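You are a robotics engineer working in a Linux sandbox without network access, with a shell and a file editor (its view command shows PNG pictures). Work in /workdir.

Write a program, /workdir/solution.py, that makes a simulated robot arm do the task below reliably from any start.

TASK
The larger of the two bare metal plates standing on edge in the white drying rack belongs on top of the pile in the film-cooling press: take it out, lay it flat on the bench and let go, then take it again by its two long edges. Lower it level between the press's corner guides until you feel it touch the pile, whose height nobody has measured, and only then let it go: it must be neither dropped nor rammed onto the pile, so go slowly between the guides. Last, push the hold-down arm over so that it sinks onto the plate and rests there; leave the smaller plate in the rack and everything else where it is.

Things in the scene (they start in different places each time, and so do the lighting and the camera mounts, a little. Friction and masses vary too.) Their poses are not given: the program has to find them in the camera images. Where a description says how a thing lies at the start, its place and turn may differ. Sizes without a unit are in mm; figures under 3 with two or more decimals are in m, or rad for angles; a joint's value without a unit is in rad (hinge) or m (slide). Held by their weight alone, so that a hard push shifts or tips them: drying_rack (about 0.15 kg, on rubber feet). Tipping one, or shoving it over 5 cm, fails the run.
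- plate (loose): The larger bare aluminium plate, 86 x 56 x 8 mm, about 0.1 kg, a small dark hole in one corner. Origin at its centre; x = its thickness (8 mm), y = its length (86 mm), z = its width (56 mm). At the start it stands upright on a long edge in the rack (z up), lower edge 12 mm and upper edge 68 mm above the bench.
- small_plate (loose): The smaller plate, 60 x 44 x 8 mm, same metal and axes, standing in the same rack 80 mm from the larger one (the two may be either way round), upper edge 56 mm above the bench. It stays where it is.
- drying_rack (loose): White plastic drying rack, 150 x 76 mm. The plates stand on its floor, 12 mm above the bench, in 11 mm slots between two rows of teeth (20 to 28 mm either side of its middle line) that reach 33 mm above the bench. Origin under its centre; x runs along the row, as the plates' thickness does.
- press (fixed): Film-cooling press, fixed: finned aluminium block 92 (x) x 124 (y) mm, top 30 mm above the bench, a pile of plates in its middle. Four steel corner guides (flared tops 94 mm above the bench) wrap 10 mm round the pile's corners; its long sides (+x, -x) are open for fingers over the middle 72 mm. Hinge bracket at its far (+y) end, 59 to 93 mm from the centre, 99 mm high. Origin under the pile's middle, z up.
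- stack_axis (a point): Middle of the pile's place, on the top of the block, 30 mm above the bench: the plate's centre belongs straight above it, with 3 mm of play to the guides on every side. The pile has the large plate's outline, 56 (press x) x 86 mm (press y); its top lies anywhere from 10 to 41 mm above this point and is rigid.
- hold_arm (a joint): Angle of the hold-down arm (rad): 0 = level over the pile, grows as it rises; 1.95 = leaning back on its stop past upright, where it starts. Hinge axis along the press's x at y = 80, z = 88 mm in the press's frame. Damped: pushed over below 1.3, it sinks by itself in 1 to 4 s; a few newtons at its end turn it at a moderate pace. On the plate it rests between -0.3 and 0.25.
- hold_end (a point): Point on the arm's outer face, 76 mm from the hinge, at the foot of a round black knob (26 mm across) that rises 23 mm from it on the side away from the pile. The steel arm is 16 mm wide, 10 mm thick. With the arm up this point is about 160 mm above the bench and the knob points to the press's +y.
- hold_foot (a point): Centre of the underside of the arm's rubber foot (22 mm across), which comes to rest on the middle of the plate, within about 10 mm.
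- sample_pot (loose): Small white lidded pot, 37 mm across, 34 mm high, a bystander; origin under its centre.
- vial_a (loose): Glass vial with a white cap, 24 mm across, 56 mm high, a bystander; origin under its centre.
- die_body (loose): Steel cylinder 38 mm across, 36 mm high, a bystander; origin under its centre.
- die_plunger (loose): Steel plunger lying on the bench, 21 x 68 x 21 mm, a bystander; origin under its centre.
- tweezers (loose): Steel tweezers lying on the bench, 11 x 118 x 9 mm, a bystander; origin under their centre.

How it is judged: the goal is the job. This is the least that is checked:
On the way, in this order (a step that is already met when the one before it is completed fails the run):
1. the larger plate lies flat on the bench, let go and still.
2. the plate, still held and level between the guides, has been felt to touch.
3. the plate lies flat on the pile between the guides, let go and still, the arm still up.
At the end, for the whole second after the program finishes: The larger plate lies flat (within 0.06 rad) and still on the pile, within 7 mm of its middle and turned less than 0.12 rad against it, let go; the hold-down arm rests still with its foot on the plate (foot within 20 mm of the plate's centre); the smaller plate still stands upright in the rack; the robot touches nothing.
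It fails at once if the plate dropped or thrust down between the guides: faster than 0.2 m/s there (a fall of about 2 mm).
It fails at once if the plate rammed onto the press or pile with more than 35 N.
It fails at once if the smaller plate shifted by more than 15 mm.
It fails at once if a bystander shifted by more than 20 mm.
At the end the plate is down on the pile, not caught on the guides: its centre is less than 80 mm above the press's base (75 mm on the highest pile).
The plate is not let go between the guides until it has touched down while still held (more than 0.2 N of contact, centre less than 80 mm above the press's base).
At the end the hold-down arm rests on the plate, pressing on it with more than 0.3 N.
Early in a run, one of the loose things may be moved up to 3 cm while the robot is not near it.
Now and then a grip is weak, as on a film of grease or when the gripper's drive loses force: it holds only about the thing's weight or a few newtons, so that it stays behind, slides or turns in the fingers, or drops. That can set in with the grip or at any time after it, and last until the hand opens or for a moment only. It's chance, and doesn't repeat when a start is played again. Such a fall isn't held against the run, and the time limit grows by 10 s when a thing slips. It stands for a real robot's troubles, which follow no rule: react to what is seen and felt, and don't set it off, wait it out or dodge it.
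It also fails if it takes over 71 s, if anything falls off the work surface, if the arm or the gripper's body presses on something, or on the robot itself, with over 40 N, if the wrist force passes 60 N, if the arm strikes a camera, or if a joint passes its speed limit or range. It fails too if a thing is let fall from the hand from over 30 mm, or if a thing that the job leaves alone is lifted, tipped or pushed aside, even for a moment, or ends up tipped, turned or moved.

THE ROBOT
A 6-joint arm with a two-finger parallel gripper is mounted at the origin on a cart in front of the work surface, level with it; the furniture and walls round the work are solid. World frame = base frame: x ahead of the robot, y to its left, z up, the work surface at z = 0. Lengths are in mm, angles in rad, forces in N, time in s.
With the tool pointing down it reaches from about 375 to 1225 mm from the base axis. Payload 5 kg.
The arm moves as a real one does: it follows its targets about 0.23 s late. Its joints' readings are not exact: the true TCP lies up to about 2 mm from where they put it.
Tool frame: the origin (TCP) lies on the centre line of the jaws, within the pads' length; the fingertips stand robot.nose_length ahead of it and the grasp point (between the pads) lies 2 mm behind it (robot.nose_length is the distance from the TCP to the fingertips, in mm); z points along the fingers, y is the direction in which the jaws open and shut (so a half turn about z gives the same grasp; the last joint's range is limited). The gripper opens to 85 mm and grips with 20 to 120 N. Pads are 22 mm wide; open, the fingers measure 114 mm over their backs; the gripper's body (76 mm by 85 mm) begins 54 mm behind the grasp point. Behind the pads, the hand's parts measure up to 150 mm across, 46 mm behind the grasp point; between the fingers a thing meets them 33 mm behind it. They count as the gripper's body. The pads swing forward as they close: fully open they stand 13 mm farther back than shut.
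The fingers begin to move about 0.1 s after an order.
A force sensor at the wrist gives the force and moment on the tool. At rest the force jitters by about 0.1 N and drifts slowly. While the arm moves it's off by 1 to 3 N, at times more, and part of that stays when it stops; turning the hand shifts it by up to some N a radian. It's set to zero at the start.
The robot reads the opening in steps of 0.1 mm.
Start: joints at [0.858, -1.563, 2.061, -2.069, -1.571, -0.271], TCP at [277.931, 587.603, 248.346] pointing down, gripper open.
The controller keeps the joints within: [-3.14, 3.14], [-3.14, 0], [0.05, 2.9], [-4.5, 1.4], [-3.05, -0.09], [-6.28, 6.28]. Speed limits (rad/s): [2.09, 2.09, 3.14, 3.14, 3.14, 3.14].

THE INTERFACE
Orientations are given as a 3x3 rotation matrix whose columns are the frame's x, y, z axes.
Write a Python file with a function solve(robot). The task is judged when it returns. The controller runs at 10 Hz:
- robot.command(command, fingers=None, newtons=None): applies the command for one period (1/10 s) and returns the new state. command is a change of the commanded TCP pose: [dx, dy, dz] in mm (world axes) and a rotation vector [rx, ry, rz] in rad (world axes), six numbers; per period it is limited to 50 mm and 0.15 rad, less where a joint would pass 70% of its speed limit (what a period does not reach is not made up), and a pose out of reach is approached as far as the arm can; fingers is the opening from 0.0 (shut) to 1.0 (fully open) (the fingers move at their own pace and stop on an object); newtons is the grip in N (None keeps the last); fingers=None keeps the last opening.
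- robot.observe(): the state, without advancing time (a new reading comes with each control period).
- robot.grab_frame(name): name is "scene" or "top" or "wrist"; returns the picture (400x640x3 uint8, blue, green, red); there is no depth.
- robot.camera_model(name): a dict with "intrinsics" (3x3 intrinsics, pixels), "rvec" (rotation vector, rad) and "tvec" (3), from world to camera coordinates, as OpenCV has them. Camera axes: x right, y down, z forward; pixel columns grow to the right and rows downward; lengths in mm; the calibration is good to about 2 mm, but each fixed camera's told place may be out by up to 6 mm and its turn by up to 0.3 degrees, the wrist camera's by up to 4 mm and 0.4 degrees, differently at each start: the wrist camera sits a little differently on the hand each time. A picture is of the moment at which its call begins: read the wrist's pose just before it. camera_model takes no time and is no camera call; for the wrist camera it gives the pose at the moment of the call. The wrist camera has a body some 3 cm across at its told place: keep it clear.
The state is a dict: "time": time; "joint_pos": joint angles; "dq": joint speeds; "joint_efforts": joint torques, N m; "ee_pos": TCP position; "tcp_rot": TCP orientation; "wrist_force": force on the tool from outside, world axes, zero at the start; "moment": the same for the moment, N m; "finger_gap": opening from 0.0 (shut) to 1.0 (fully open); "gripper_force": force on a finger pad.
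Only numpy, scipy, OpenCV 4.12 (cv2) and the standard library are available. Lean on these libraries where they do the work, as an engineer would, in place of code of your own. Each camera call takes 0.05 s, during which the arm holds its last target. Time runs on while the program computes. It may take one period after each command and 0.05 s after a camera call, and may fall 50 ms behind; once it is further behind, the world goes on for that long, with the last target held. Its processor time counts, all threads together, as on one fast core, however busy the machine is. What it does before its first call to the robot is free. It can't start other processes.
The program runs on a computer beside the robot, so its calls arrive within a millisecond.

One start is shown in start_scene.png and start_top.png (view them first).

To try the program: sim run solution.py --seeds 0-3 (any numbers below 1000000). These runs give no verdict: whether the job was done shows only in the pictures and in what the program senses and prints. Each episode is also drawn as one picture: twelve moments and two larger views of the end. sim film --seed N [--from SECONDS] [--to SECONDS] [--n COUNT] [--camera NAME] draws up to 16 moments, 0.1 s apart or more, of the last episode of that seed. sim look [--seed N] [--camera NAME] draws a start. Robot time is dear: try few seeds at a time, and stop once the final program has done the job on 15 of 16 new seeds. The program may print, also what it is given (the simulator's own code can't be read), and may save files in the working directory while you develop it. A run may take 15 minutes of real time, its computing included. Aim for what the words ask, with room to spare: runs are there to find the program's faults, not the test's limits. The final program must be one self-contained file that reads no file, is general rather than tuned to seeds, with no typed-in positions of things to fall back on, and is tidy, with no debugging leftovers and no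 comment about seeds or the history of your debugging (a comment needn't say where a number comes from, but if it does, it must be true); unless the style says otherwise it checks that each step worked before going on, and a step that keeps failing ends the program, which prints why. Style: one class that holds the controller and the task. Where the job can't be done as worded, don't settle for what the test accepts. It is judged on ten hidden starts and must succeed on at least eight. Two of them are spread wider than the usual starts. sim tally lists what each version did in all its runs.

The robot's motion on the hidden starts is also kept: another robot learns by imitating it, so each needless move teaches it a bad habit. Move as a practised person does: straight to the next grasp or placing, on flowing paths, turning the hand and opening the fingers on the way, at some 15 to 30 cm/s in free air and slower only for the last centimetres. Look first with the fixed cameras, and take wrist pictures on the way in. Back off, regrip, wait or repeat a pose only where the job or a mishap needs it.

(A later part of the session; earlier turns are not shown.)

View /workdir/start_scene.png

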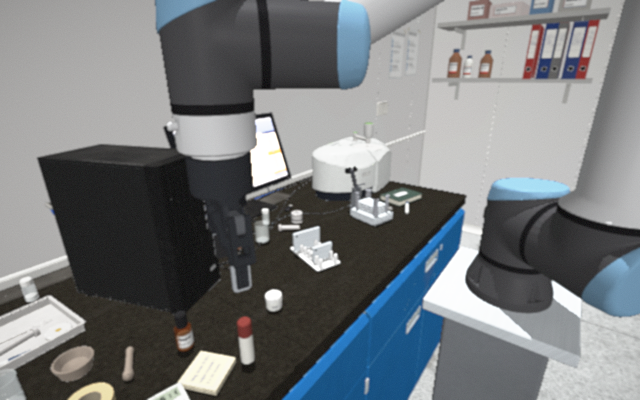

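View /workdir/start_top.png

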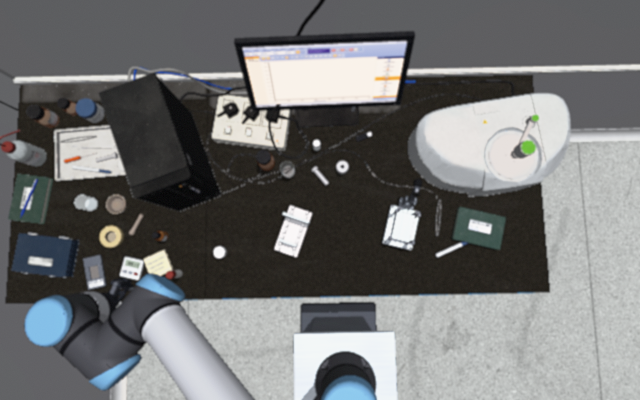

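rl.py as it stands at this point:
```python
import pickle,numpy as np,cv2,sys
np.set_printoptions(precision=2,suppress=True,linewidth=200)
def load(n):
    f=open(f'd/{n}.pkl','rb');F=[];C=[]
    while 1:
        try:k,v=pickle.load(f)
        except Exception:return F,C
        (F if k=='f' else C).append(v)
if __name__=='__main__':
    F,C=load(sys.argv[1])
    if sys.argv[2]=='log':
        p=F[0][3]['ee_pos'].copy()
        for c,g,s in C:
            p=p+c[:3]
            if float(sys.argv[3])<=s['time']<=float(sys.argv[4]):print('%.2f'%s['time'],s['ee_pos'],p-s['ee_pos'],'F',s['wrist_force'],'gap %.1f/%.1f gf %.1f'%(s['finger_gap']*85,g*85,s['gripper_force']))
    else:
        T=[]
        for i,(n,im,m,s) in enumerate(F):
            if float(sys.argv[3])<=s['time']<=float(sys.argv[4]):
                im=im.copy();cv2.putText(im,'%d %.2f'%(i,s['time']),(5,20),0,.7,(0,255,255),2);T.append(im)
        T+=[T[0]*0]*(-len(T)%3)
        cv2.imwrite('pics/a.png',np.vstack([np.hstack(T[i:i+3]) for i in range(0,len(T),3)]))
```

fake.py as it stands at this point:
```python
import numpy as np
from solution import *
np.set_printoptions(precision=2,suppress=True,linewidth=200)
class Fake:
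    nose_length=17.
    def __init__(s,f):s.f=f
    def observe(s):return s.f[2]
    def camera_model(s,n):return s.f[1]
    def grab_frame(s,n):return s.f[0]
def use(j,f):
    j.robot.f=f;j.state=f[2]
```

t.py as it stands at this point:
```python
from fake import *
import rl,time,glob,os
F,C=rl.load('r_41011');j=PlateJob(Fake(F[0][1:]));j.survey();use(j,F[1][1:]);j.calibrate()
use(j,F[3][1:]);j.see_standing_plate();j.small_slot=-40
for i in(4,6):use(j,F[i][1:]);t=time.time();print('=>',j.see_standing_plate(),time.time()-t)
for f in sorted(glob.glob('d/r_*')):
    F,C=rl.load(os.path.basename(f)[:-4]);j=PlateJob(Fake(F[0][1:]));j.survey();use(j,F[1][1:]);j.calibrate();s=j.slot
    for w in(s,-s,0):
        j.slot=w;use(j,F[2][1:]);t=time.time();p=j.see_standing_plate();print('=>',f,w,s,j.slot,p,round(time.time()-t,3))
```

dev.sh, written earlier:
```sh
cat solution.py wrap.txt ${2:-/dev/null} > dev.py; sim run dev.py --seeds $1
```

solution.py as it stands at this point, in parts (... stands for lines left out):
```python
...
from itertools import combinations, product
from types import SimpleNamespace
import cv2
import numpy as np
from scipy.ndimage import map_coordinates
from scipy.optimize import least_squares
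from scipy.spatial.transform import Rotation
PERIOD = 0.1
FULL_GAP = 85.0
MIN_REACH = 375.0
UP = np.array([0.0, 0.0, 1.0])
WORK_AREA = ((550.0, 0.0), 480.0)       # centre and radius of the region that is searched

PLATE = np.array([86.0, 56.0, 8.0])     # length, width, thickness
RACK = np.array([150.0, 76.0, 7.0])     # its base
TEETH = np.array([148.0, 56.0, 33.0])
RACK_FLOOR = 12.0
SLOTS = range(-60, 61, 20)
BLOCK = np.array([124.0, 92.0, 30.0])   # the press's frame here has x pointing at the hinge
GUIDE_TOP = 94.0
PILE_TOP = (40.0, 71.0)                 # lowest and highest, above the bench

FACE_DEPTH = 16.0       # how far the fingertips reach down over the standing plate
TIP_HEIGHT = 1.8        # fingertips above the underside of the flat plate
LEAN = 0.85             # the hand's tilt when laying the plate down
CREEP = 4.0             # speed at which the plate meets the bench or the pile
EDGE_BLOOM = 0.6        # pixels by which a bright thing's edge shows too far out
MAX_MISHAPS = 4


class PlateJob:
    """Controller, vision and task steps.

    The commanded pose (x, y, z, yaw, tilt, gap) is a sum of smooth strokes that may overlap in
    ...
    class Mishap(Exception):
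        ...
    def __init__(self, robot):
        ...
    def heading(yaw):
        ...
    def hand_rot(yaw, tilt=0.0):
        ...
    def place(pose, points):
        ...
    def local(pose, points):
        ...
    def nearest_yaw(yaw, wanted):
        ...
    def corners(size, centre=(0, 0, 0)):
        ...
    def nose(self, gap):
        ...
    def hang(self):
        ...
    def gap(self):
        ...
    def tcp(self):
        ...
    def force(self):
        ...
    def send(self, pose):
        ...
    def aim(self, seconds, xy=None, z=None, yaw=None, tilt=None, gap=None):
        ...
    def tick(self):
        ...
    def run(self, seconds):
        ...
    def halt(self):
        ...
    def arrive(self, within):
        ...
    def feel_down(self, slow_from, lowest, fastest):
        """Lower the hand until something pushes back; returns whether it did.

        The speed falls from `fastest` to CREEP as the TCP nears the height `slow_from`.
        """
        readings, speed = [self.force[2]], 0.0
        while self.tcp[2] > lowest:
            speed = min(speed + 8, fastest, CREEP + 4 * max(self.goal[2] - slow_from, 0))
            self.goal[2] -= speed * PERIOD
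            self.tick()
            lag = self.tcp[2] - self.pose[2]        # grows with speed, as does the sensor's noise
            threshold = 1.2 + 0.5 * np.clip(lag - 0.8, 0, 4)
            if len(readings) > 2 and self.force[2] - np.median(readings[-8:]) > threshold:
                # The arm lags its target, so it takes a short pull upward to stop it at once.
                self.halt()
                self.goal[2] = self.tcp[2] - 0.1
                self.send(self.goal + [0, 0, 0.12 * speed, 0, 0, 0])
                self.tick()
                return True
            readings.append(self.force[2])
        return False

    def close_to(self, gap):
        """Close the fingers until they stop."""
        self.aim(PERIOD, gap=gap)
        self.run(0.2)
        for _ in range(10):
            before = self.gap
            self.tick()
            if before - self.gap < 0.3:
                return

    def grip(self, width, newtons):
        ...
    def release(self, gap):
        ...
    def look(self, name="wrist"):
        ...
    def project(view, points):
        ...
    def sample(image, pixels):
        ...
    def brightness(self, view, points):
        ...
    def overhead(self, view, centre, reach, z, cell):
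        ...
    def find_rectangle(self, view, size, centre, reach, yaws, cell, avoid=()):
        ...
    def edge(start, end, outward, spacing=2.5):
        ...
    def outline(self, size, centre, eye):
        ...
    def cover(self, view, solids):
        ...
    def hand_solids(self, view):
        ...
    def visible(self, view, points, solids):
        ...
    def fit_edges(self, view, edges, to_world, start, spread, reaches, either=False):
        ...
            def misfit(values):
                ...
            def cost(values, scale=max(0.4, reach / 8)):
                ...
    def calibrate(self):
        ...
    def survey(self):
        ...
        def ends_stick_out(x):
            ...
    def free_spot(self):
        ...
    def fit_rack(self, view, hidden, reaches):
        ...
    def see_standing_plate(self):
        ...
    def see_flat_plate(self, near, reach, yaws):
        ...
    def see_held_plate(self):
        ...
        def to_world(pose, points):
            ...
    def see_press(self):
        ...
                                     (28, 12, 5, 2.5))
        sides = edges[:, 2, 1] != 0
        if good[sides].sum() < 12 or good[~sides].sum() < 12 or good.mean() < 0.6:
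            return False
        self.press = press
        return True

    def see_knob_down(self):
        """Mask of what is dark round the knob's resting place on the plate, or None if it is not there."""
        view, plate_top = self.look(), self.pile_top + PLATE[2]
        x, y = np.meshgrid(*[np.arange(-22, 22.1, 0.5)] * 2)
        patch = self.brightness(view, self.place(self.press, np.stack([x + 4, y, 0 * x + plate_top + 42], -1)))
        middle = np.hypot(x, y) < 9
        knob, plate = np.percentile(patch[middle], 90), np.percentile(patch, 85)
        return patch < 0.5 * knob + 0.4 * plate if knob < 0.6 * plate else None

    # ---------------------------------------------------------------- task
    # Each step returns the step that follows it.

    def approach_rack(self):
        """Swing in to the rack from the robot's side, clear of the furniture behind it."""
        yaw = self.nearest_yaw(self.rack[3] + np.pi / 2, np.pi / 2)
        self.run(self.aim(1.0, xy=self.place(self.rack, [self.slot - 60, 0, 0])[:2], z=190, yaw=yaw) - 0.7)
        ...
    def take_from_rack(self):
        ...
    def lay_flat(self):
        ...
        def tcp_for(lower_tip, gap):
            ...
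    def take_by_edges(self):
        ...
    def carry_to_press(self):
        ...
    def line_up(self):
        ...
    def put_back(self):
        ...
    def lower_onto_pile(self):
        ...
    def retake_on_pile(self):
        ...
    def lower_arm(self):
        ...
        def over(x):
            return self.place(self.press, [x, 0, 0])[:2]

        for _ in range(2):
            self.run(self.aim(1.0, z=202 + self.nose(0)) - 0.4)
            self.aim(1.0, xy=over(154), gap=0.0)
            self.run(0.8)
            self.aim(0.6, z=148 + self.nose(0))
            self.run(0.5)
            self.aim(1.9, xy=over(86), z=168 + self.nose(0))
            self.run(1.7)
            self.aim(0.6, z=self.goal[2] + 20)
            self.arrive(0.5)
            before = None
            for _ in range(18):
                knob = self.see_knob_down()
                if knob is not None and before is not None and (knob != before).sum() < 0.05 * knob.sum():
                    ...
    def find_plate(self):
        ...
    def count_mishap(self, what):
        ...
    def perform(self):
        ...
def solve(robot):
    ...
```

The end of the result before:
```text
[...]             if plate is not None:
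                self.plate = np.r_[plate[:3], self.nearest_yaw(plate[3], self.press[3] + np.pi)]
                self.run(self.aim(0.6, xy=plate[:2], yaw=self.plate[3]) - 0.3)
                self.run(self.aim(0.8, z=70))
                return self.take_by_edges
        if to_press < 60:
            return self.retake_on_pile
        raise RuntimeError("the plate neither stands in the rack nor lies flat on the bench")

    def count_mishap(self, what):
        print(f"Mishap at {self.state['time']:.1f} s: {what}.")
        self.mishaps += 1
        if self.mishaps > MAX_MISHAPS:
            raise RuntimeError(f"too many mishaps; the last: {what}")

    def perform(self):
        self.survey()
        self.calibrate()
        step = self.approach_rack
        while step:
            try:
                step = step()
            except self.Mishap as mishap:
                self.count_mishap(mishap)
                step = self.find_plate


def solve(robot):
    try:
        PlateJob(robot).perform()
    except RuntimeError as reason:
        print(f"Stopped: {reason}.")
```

```bash
cd /workdir; python3 - <<'E'
s=open('solution.py').read()
i=s.index("            if len(readings) > 2 and");j=s.index("    def close_to")
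s=s[:i]+'''            unloaded = np.median(readings[-8:])
            if len(readings) > 2 and self.force[2] - unloaded > threshold:
                if self.stop_in_contact(speed, unloaded):
                    return True
                speed = 0.0
            readings.append(self.force[2])
        return False

    def stop_in_contact(self, speed, unloaded):
        """Stop a descent and lean lightly on what was felt; returns whether it still pushes back."""
        self.halt()
        self.goal[2] = self.tcp[2] - 0.1
        self.send(self.goal + [0, 0, 0.12 * speed, 0, 0, 0])    # a short pull upward cancels the arm's lag
        for _ in range(8):
            self.tick()
            if self.force[2] - unloaded > 1.4:
                return True
            self.goal[2] -= 0.06
        return False

'''+s[j:]
s=s.replace("MAX_MISHAPS = 4","MAX_MISHAPS = 5")
s=s.replace("TEETH = np.array([148.0, 56.0, 33.0])","TEETH = np.array([148.0, 56.0, 33.0])   # the box round its teeth")
open('solution.py','w').write(s)
E
sim run solution.py --seeds 1000-1007
```

```text
seed 1000: ran (28.55 s, 0.05 s of it while the program computed)
  peaks (forces smoothed over 0.04 s; joint_speed as a share of its limit): {'wrist_N': 15.61, 'joint_speed': 0.41}
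  printed:
    Felt the pile 57.3 mm above the bench.
    Done: the plate is on the pile and the arm rests on it.
seed 1001: ran (33.7 s, 0.05 s of it while the program computed)
  peaks (forces smoothed over 0.04 s; joint_speed as a share of its limit): {'wrist_N': 12.7, 'joint_speed': 0.38}
  printed:
    Felt the pile 44.3 mm above the bench.
    Done: the plate is on the pile and the arm rests on it.
seed 1002: ran (31.45 s, 0.05 s of it while the program computed)
  peaks (forces smoothed over 0.04 s; joint_speed as a share of its limit): {'wrist_N': 16.26, 'joint_speed': 0.38}
  printed:
    Felt the pile 51.8 mm above the bench.
    Done: the plate is on the pile and the arm rests on it.
seed 1003: ran (43.35 s, 0.05 s of it while the program computed)
  peaks (forces smoothed over 0.04 s; joint_speed as a share of its limit): {'wrist_N': 12.3, 'joint_speed': 0.43}
  printed:
    Felt the pile 63.9 mm above the bench.
    Stopped: the hold-down arm does not come to rest on the plate.
seed 1004: ran (32.9 s)
  peaks (forces smoothed over 0.04 s; joint_speed as a share of its limit): {'wrist_N': 15.87, 'joint_speed': 0.44}
  printed:
    Mishap at 13.3 s: the plate slipped out of the fingers.
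    Felt the pile 60.1 mm above the bench.
    Done: the plate is on the pile and the arm rests on it.
seed 1005: ran (27.75 s, 0.05 s of it while the program computed)
  peaks (forces smoothed over 0.04 s; joint_speed as a share of its limit): {'wrist_N': 13.63, 'joint_speed': 0.43}
  printed:
    Felt the pile 66.2 mm above the bench.
    Done: the plate is on the pile and the arm rests on it.
seed 1006: ran (27.8 s, 0.05 s of it while the program computed)
  peaks (forces smoothed over 0.04 s; joint_speed as a share of its limit): {'wrist_N': 13.38, 'joint_speed': 0.43}
  printed:
    Felt the pile 65.4 mm above the bench.
    Done: the plate is on the pile and the arm rests on it.
seed 1007: ran (29.5 s)
  peaks (forces smoothed over 0.04 s; joint_speed as a share of its limit): {'wrist_N': 18.37, 'joint_speed': 0.42}
  printed:
    Felt the pile 59.0 mm above the bench.
    Done: the plate is on the pile and the arm rests on it.
seed 1000 drawn, picture: /workdir/pics/film_41_1000.png
seed 1001 drawn, picture: /workdir/pics/film_41_1001.png
seed 1002 drawn, picture: /workdir/pics/film_41_1002.png
seed 1003 drawn, picture: /workdir/pics/film_41_1003.png
seed 1004 drawn, picture: /workdir/pics/film_41_1004.png
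seed 1005 drawn, picture: /workdir/pics/film_41_1005.png
seed 1006 drawn, picture: /workdir/pics/film_41_1006.png
seed 1007 drawn, picture: /workdir/pics/film_41_1007.png
8 run
```

View /workdir/pics/film_41_1003.png

```bash
cd /workdir; bash dev.sh 1003; sim film --seed 1004 --from 12.4 --to 15.4 --n 12 --camera wrist
```

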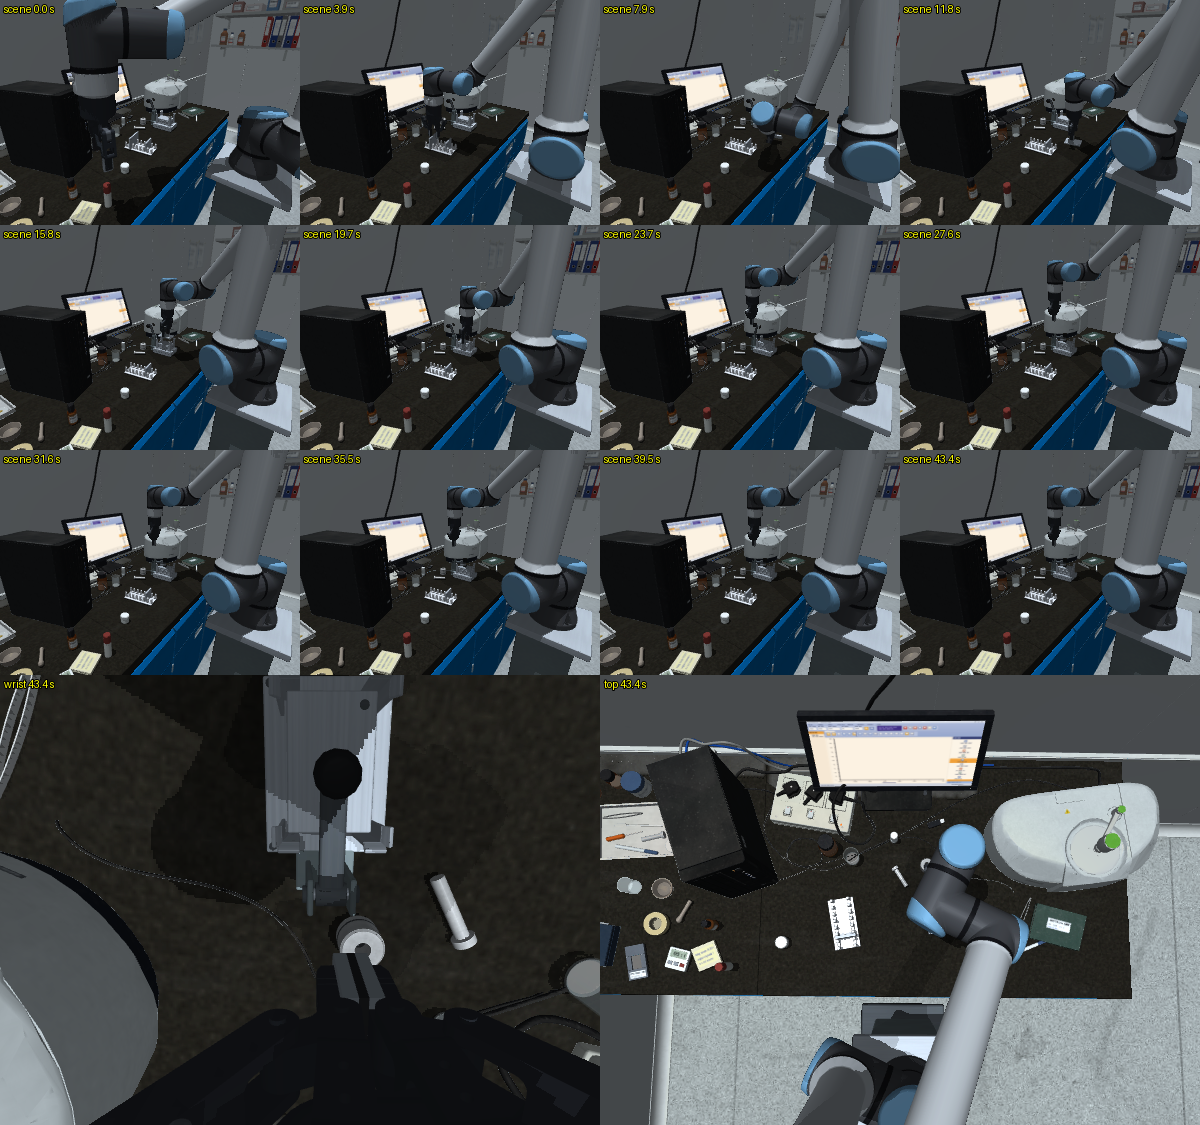

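```text
seed 1003: ran (43.3 s)
  peaks (forces smoothed over 0.04 s; joint_speed as a share of its limit): {'wrist_N': 12.29, 'joint_speed': 0.43}
  printed:
    LOG r_24904
    Felt the pile 63.9 mm above the bench.
    Stopped: the hold-down arm does not come to rest on the plate.
seed 1003 drawn, picture: /workdir/pics/film_42_1003.png
1 run
picture: /workdir/pics/part_1_1004.png
```

```bash
cd /workdir; python3 rl.py r_24904 im 24 28; 
```

View /workdir/pics/a.png

View /workdir/pics/part_1_1004.png

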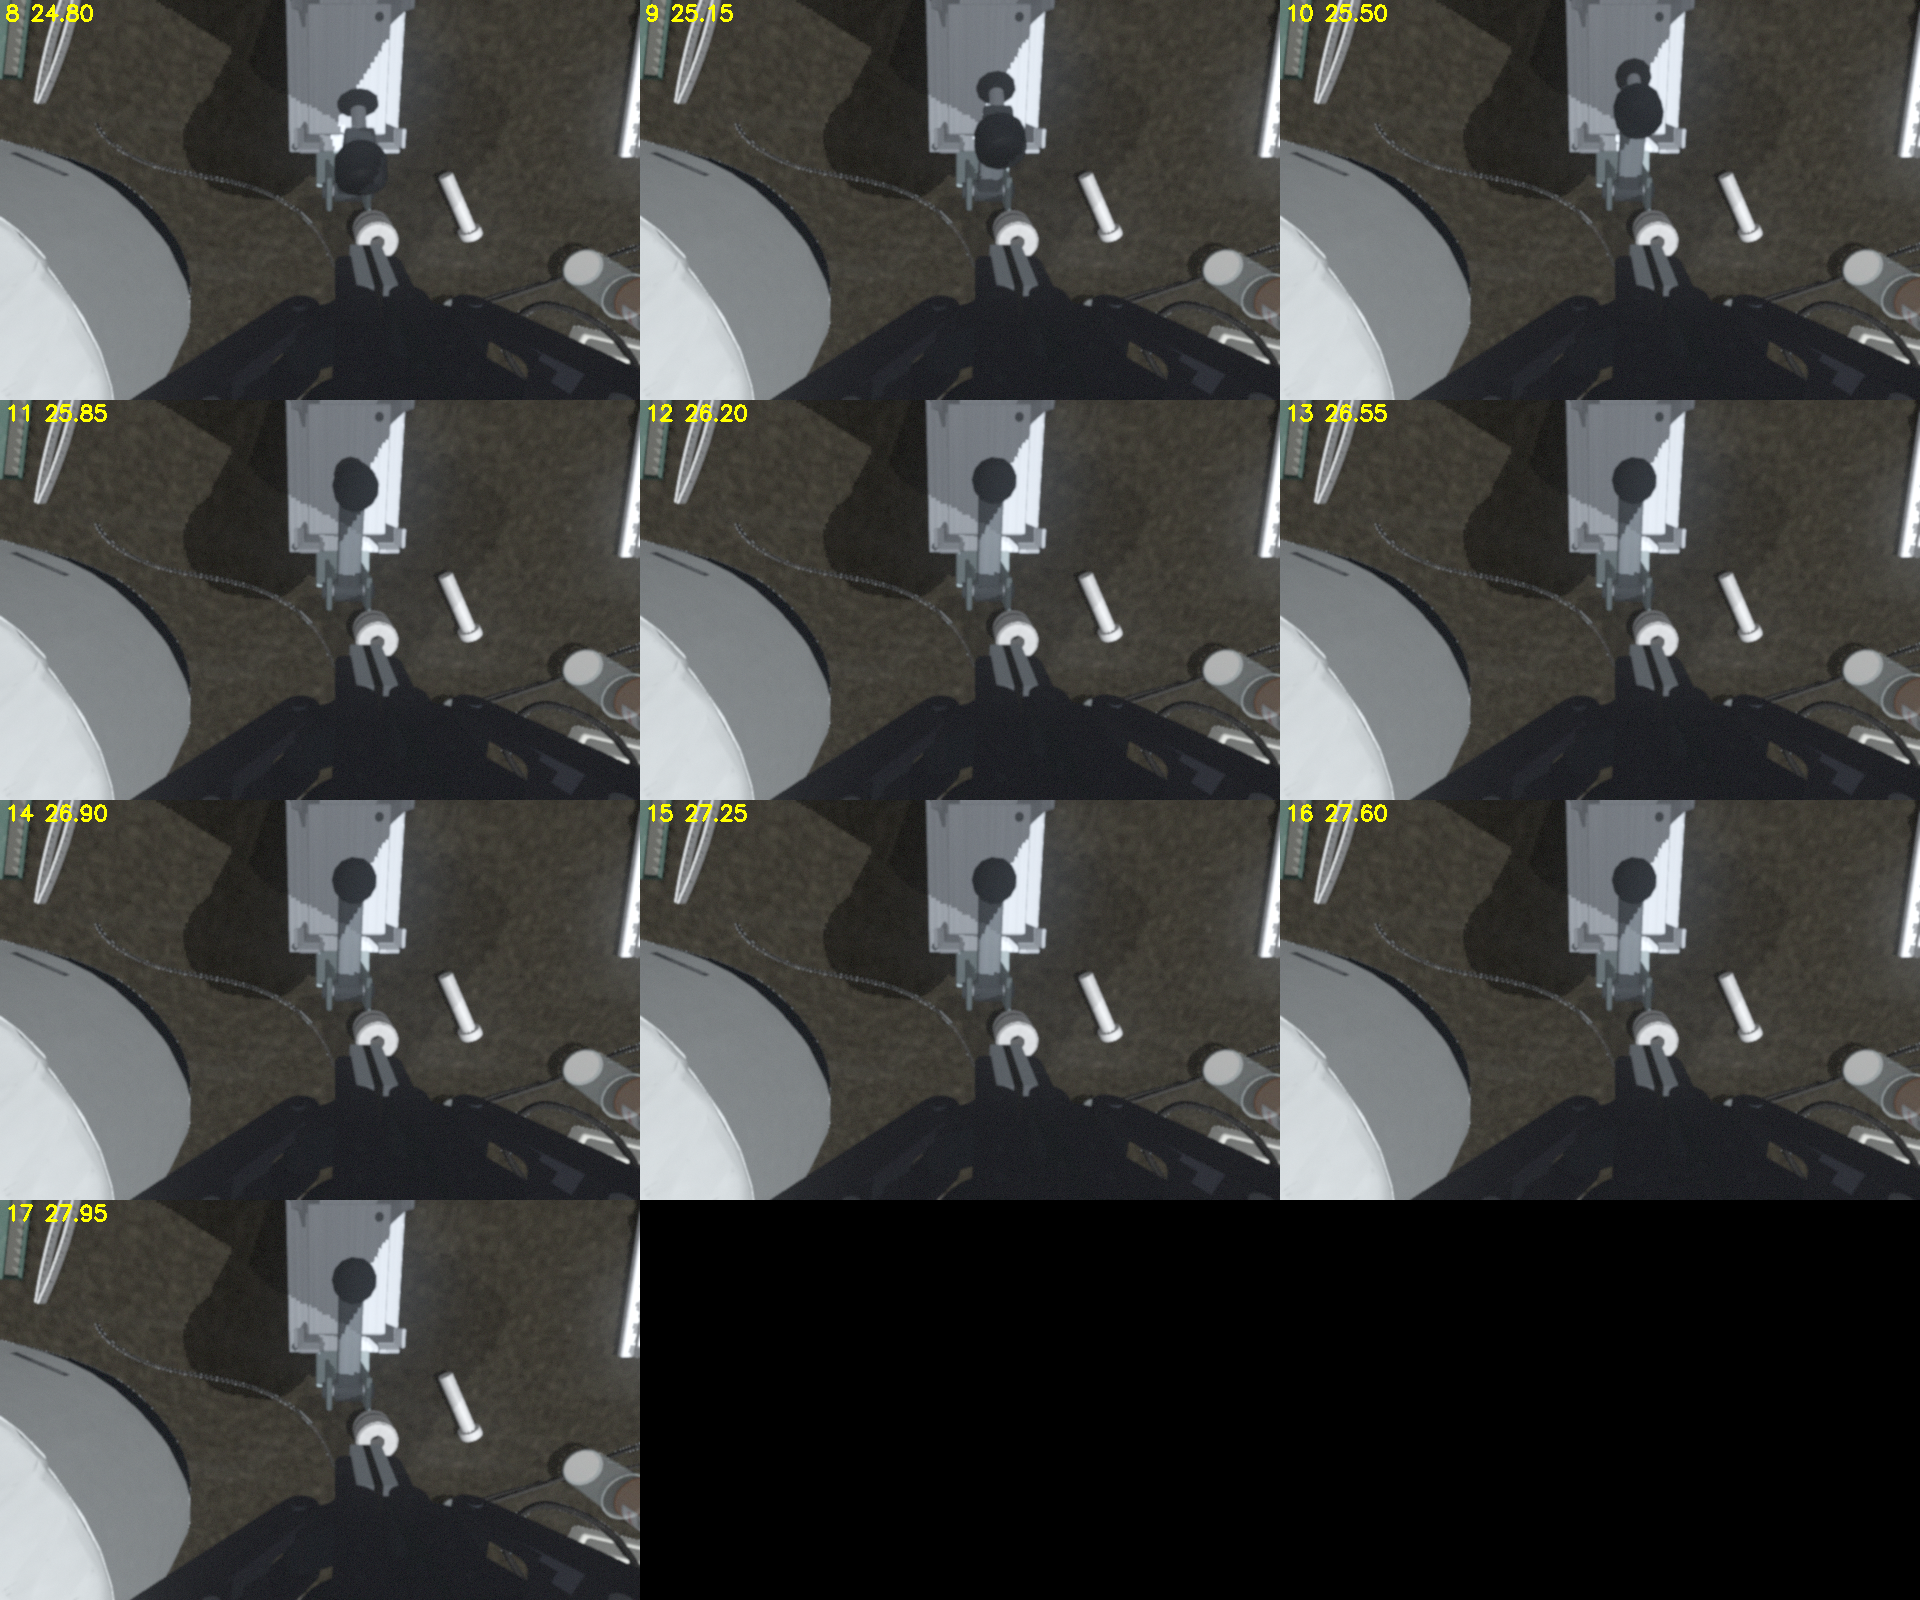

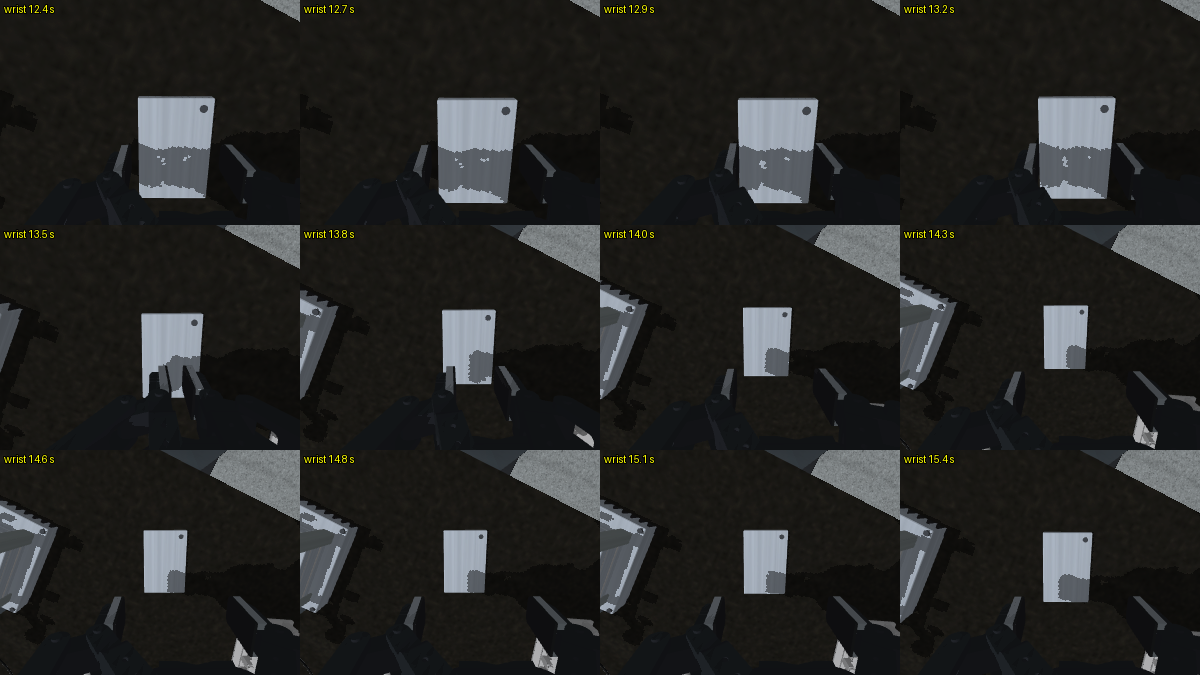

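```bash
cd /workdir; python3 - <<'E'
s=open('solution.py').read()
i=s.index("    def see_knob_down");j=s.index("    # ---------------------------------------------------------------- task")
s=s[:i]+'''    def see_knob_down(self):
        """Picture of the knob's resting place over the plate, or None if the dark knob is not there."""
        x, y = np.meshgrid(*[np.arange(-22.0, 23.0)] * 2)
        points = np.stack(np.broadcast_arrays(x + 4, y, self.pile_top + PLATE[2] + 42), -1)
        patch, radius = self.brightness(self.look(), self.place(self.press, points)), np.hypot(x, y)
        if np.percentile(patch[radius < 9], 80) > 0.7 * np.median(patch[radius > 17]):
            return None
        return patch.ravel()

'''+s[j:]
s=s.replace("(knob != before).sum() < 0.05 * knob.sum()","np.corrcoef(knob, before)[0, 1] > 0.99")
open('solution.py','w').write(s)
E
cat > t.py <<'E'
from fake import *
import rl,glob,os
for f in sorted(glob.glob('d/r_*')):
    F,C=rl.load(os.path.basename(f)[:-4]);j=PlateJob(Fake(F[0][1:]));j.survey();use(j,F[1][1:]);j.calibrate()
    K=[q for q in F if q[3]['finger_gap']<.01 and q[3]['ee_pos'][2]>185]
    H=[q for q in F if abs(q[3]['finger_gap']*85-55)<1 and np.linalg.norm(q[3]['ee_pos'][:2]-j.press[:2])<25]
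    if not K:continue
    use(j,H[0][1:]);j.see_press();j.pile_top=min(s['ee_pos'][2] for c,g,s in C if np.linalg.norm(s['ee_pos'][:2]-j.press[:2])<3)-j.hang
    b=None;o=[]
    for q in K[:8]:
        use(j,q[1:]);k=j.see_knob_down()
        if k is None:o.append('-')
        else:
            p=k.reshape(45,45);r=np.hypot(*np.meshgrid(*[np.arange(-22.,23)]*2))
            o.append('%.2f/%s'%(np.percentile(p[r<9],80)/np.median(p[r>17]),'%.4f'%np.corrcoef(k,b)[0,1] if b is not None else ''))
        b=k
    print(f,round(j.pile_top,1),*o)
E
python3 t.py
```

```text
d/r_15124.pkl 73.8 - - 0.39/ 0.18/0.7802 0.19/0.9866 0.19/0.9999
d/r_24904.pkl 63.8 - - 0.55/ 0.42/0.7500 0.44/0.9109 0.44/0.9999 0.43/0.9999 0.43/0.9999
d/r_42001.pkl 51.0 - - 0.51/ 0.41/0.8108 0.44/0.7758 0.44/0.9999 0.43/0.9999 0.44/0.9999
d/r_43828.pkl 44.5 - - 0.44/ 0.24/0.8240 0.32/0.8238 0.32/0.9966
d/r_44736.pkl 43.6 - - 0.55/ 0.32/0.7877 0.46/0.7660 0.39/0.9883 0.39/0.9999
d/r_45476.pkl 59.3 - - 0.37/ 0.32/0.8647 0.34/0.9080 0.34/0.9999
d/r_47648.pkl 62.5 - - 0.53/ 0.18/0.8822 0.20/0.9354 0.20/0.9998
d/r_48405.pkl 65.4 - 0.48/ 0.21/0.6893 0.21/0.9982 0.21/1.0000 0.21/1.0000 0.21/1.0000
d/r_53801.pkl 59.3 - - 0.38/ 0.22/0.7443 0.33/0.8406 0.33/1.0000 0.33/0.9999 0.32/1.0000
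d/r_61713.pkl 64.1 - - 0.46/ 0.40/0.7946 0.41/0.9473 0.41/0.9999 0.41/0.9999 0.41/1.0000
```

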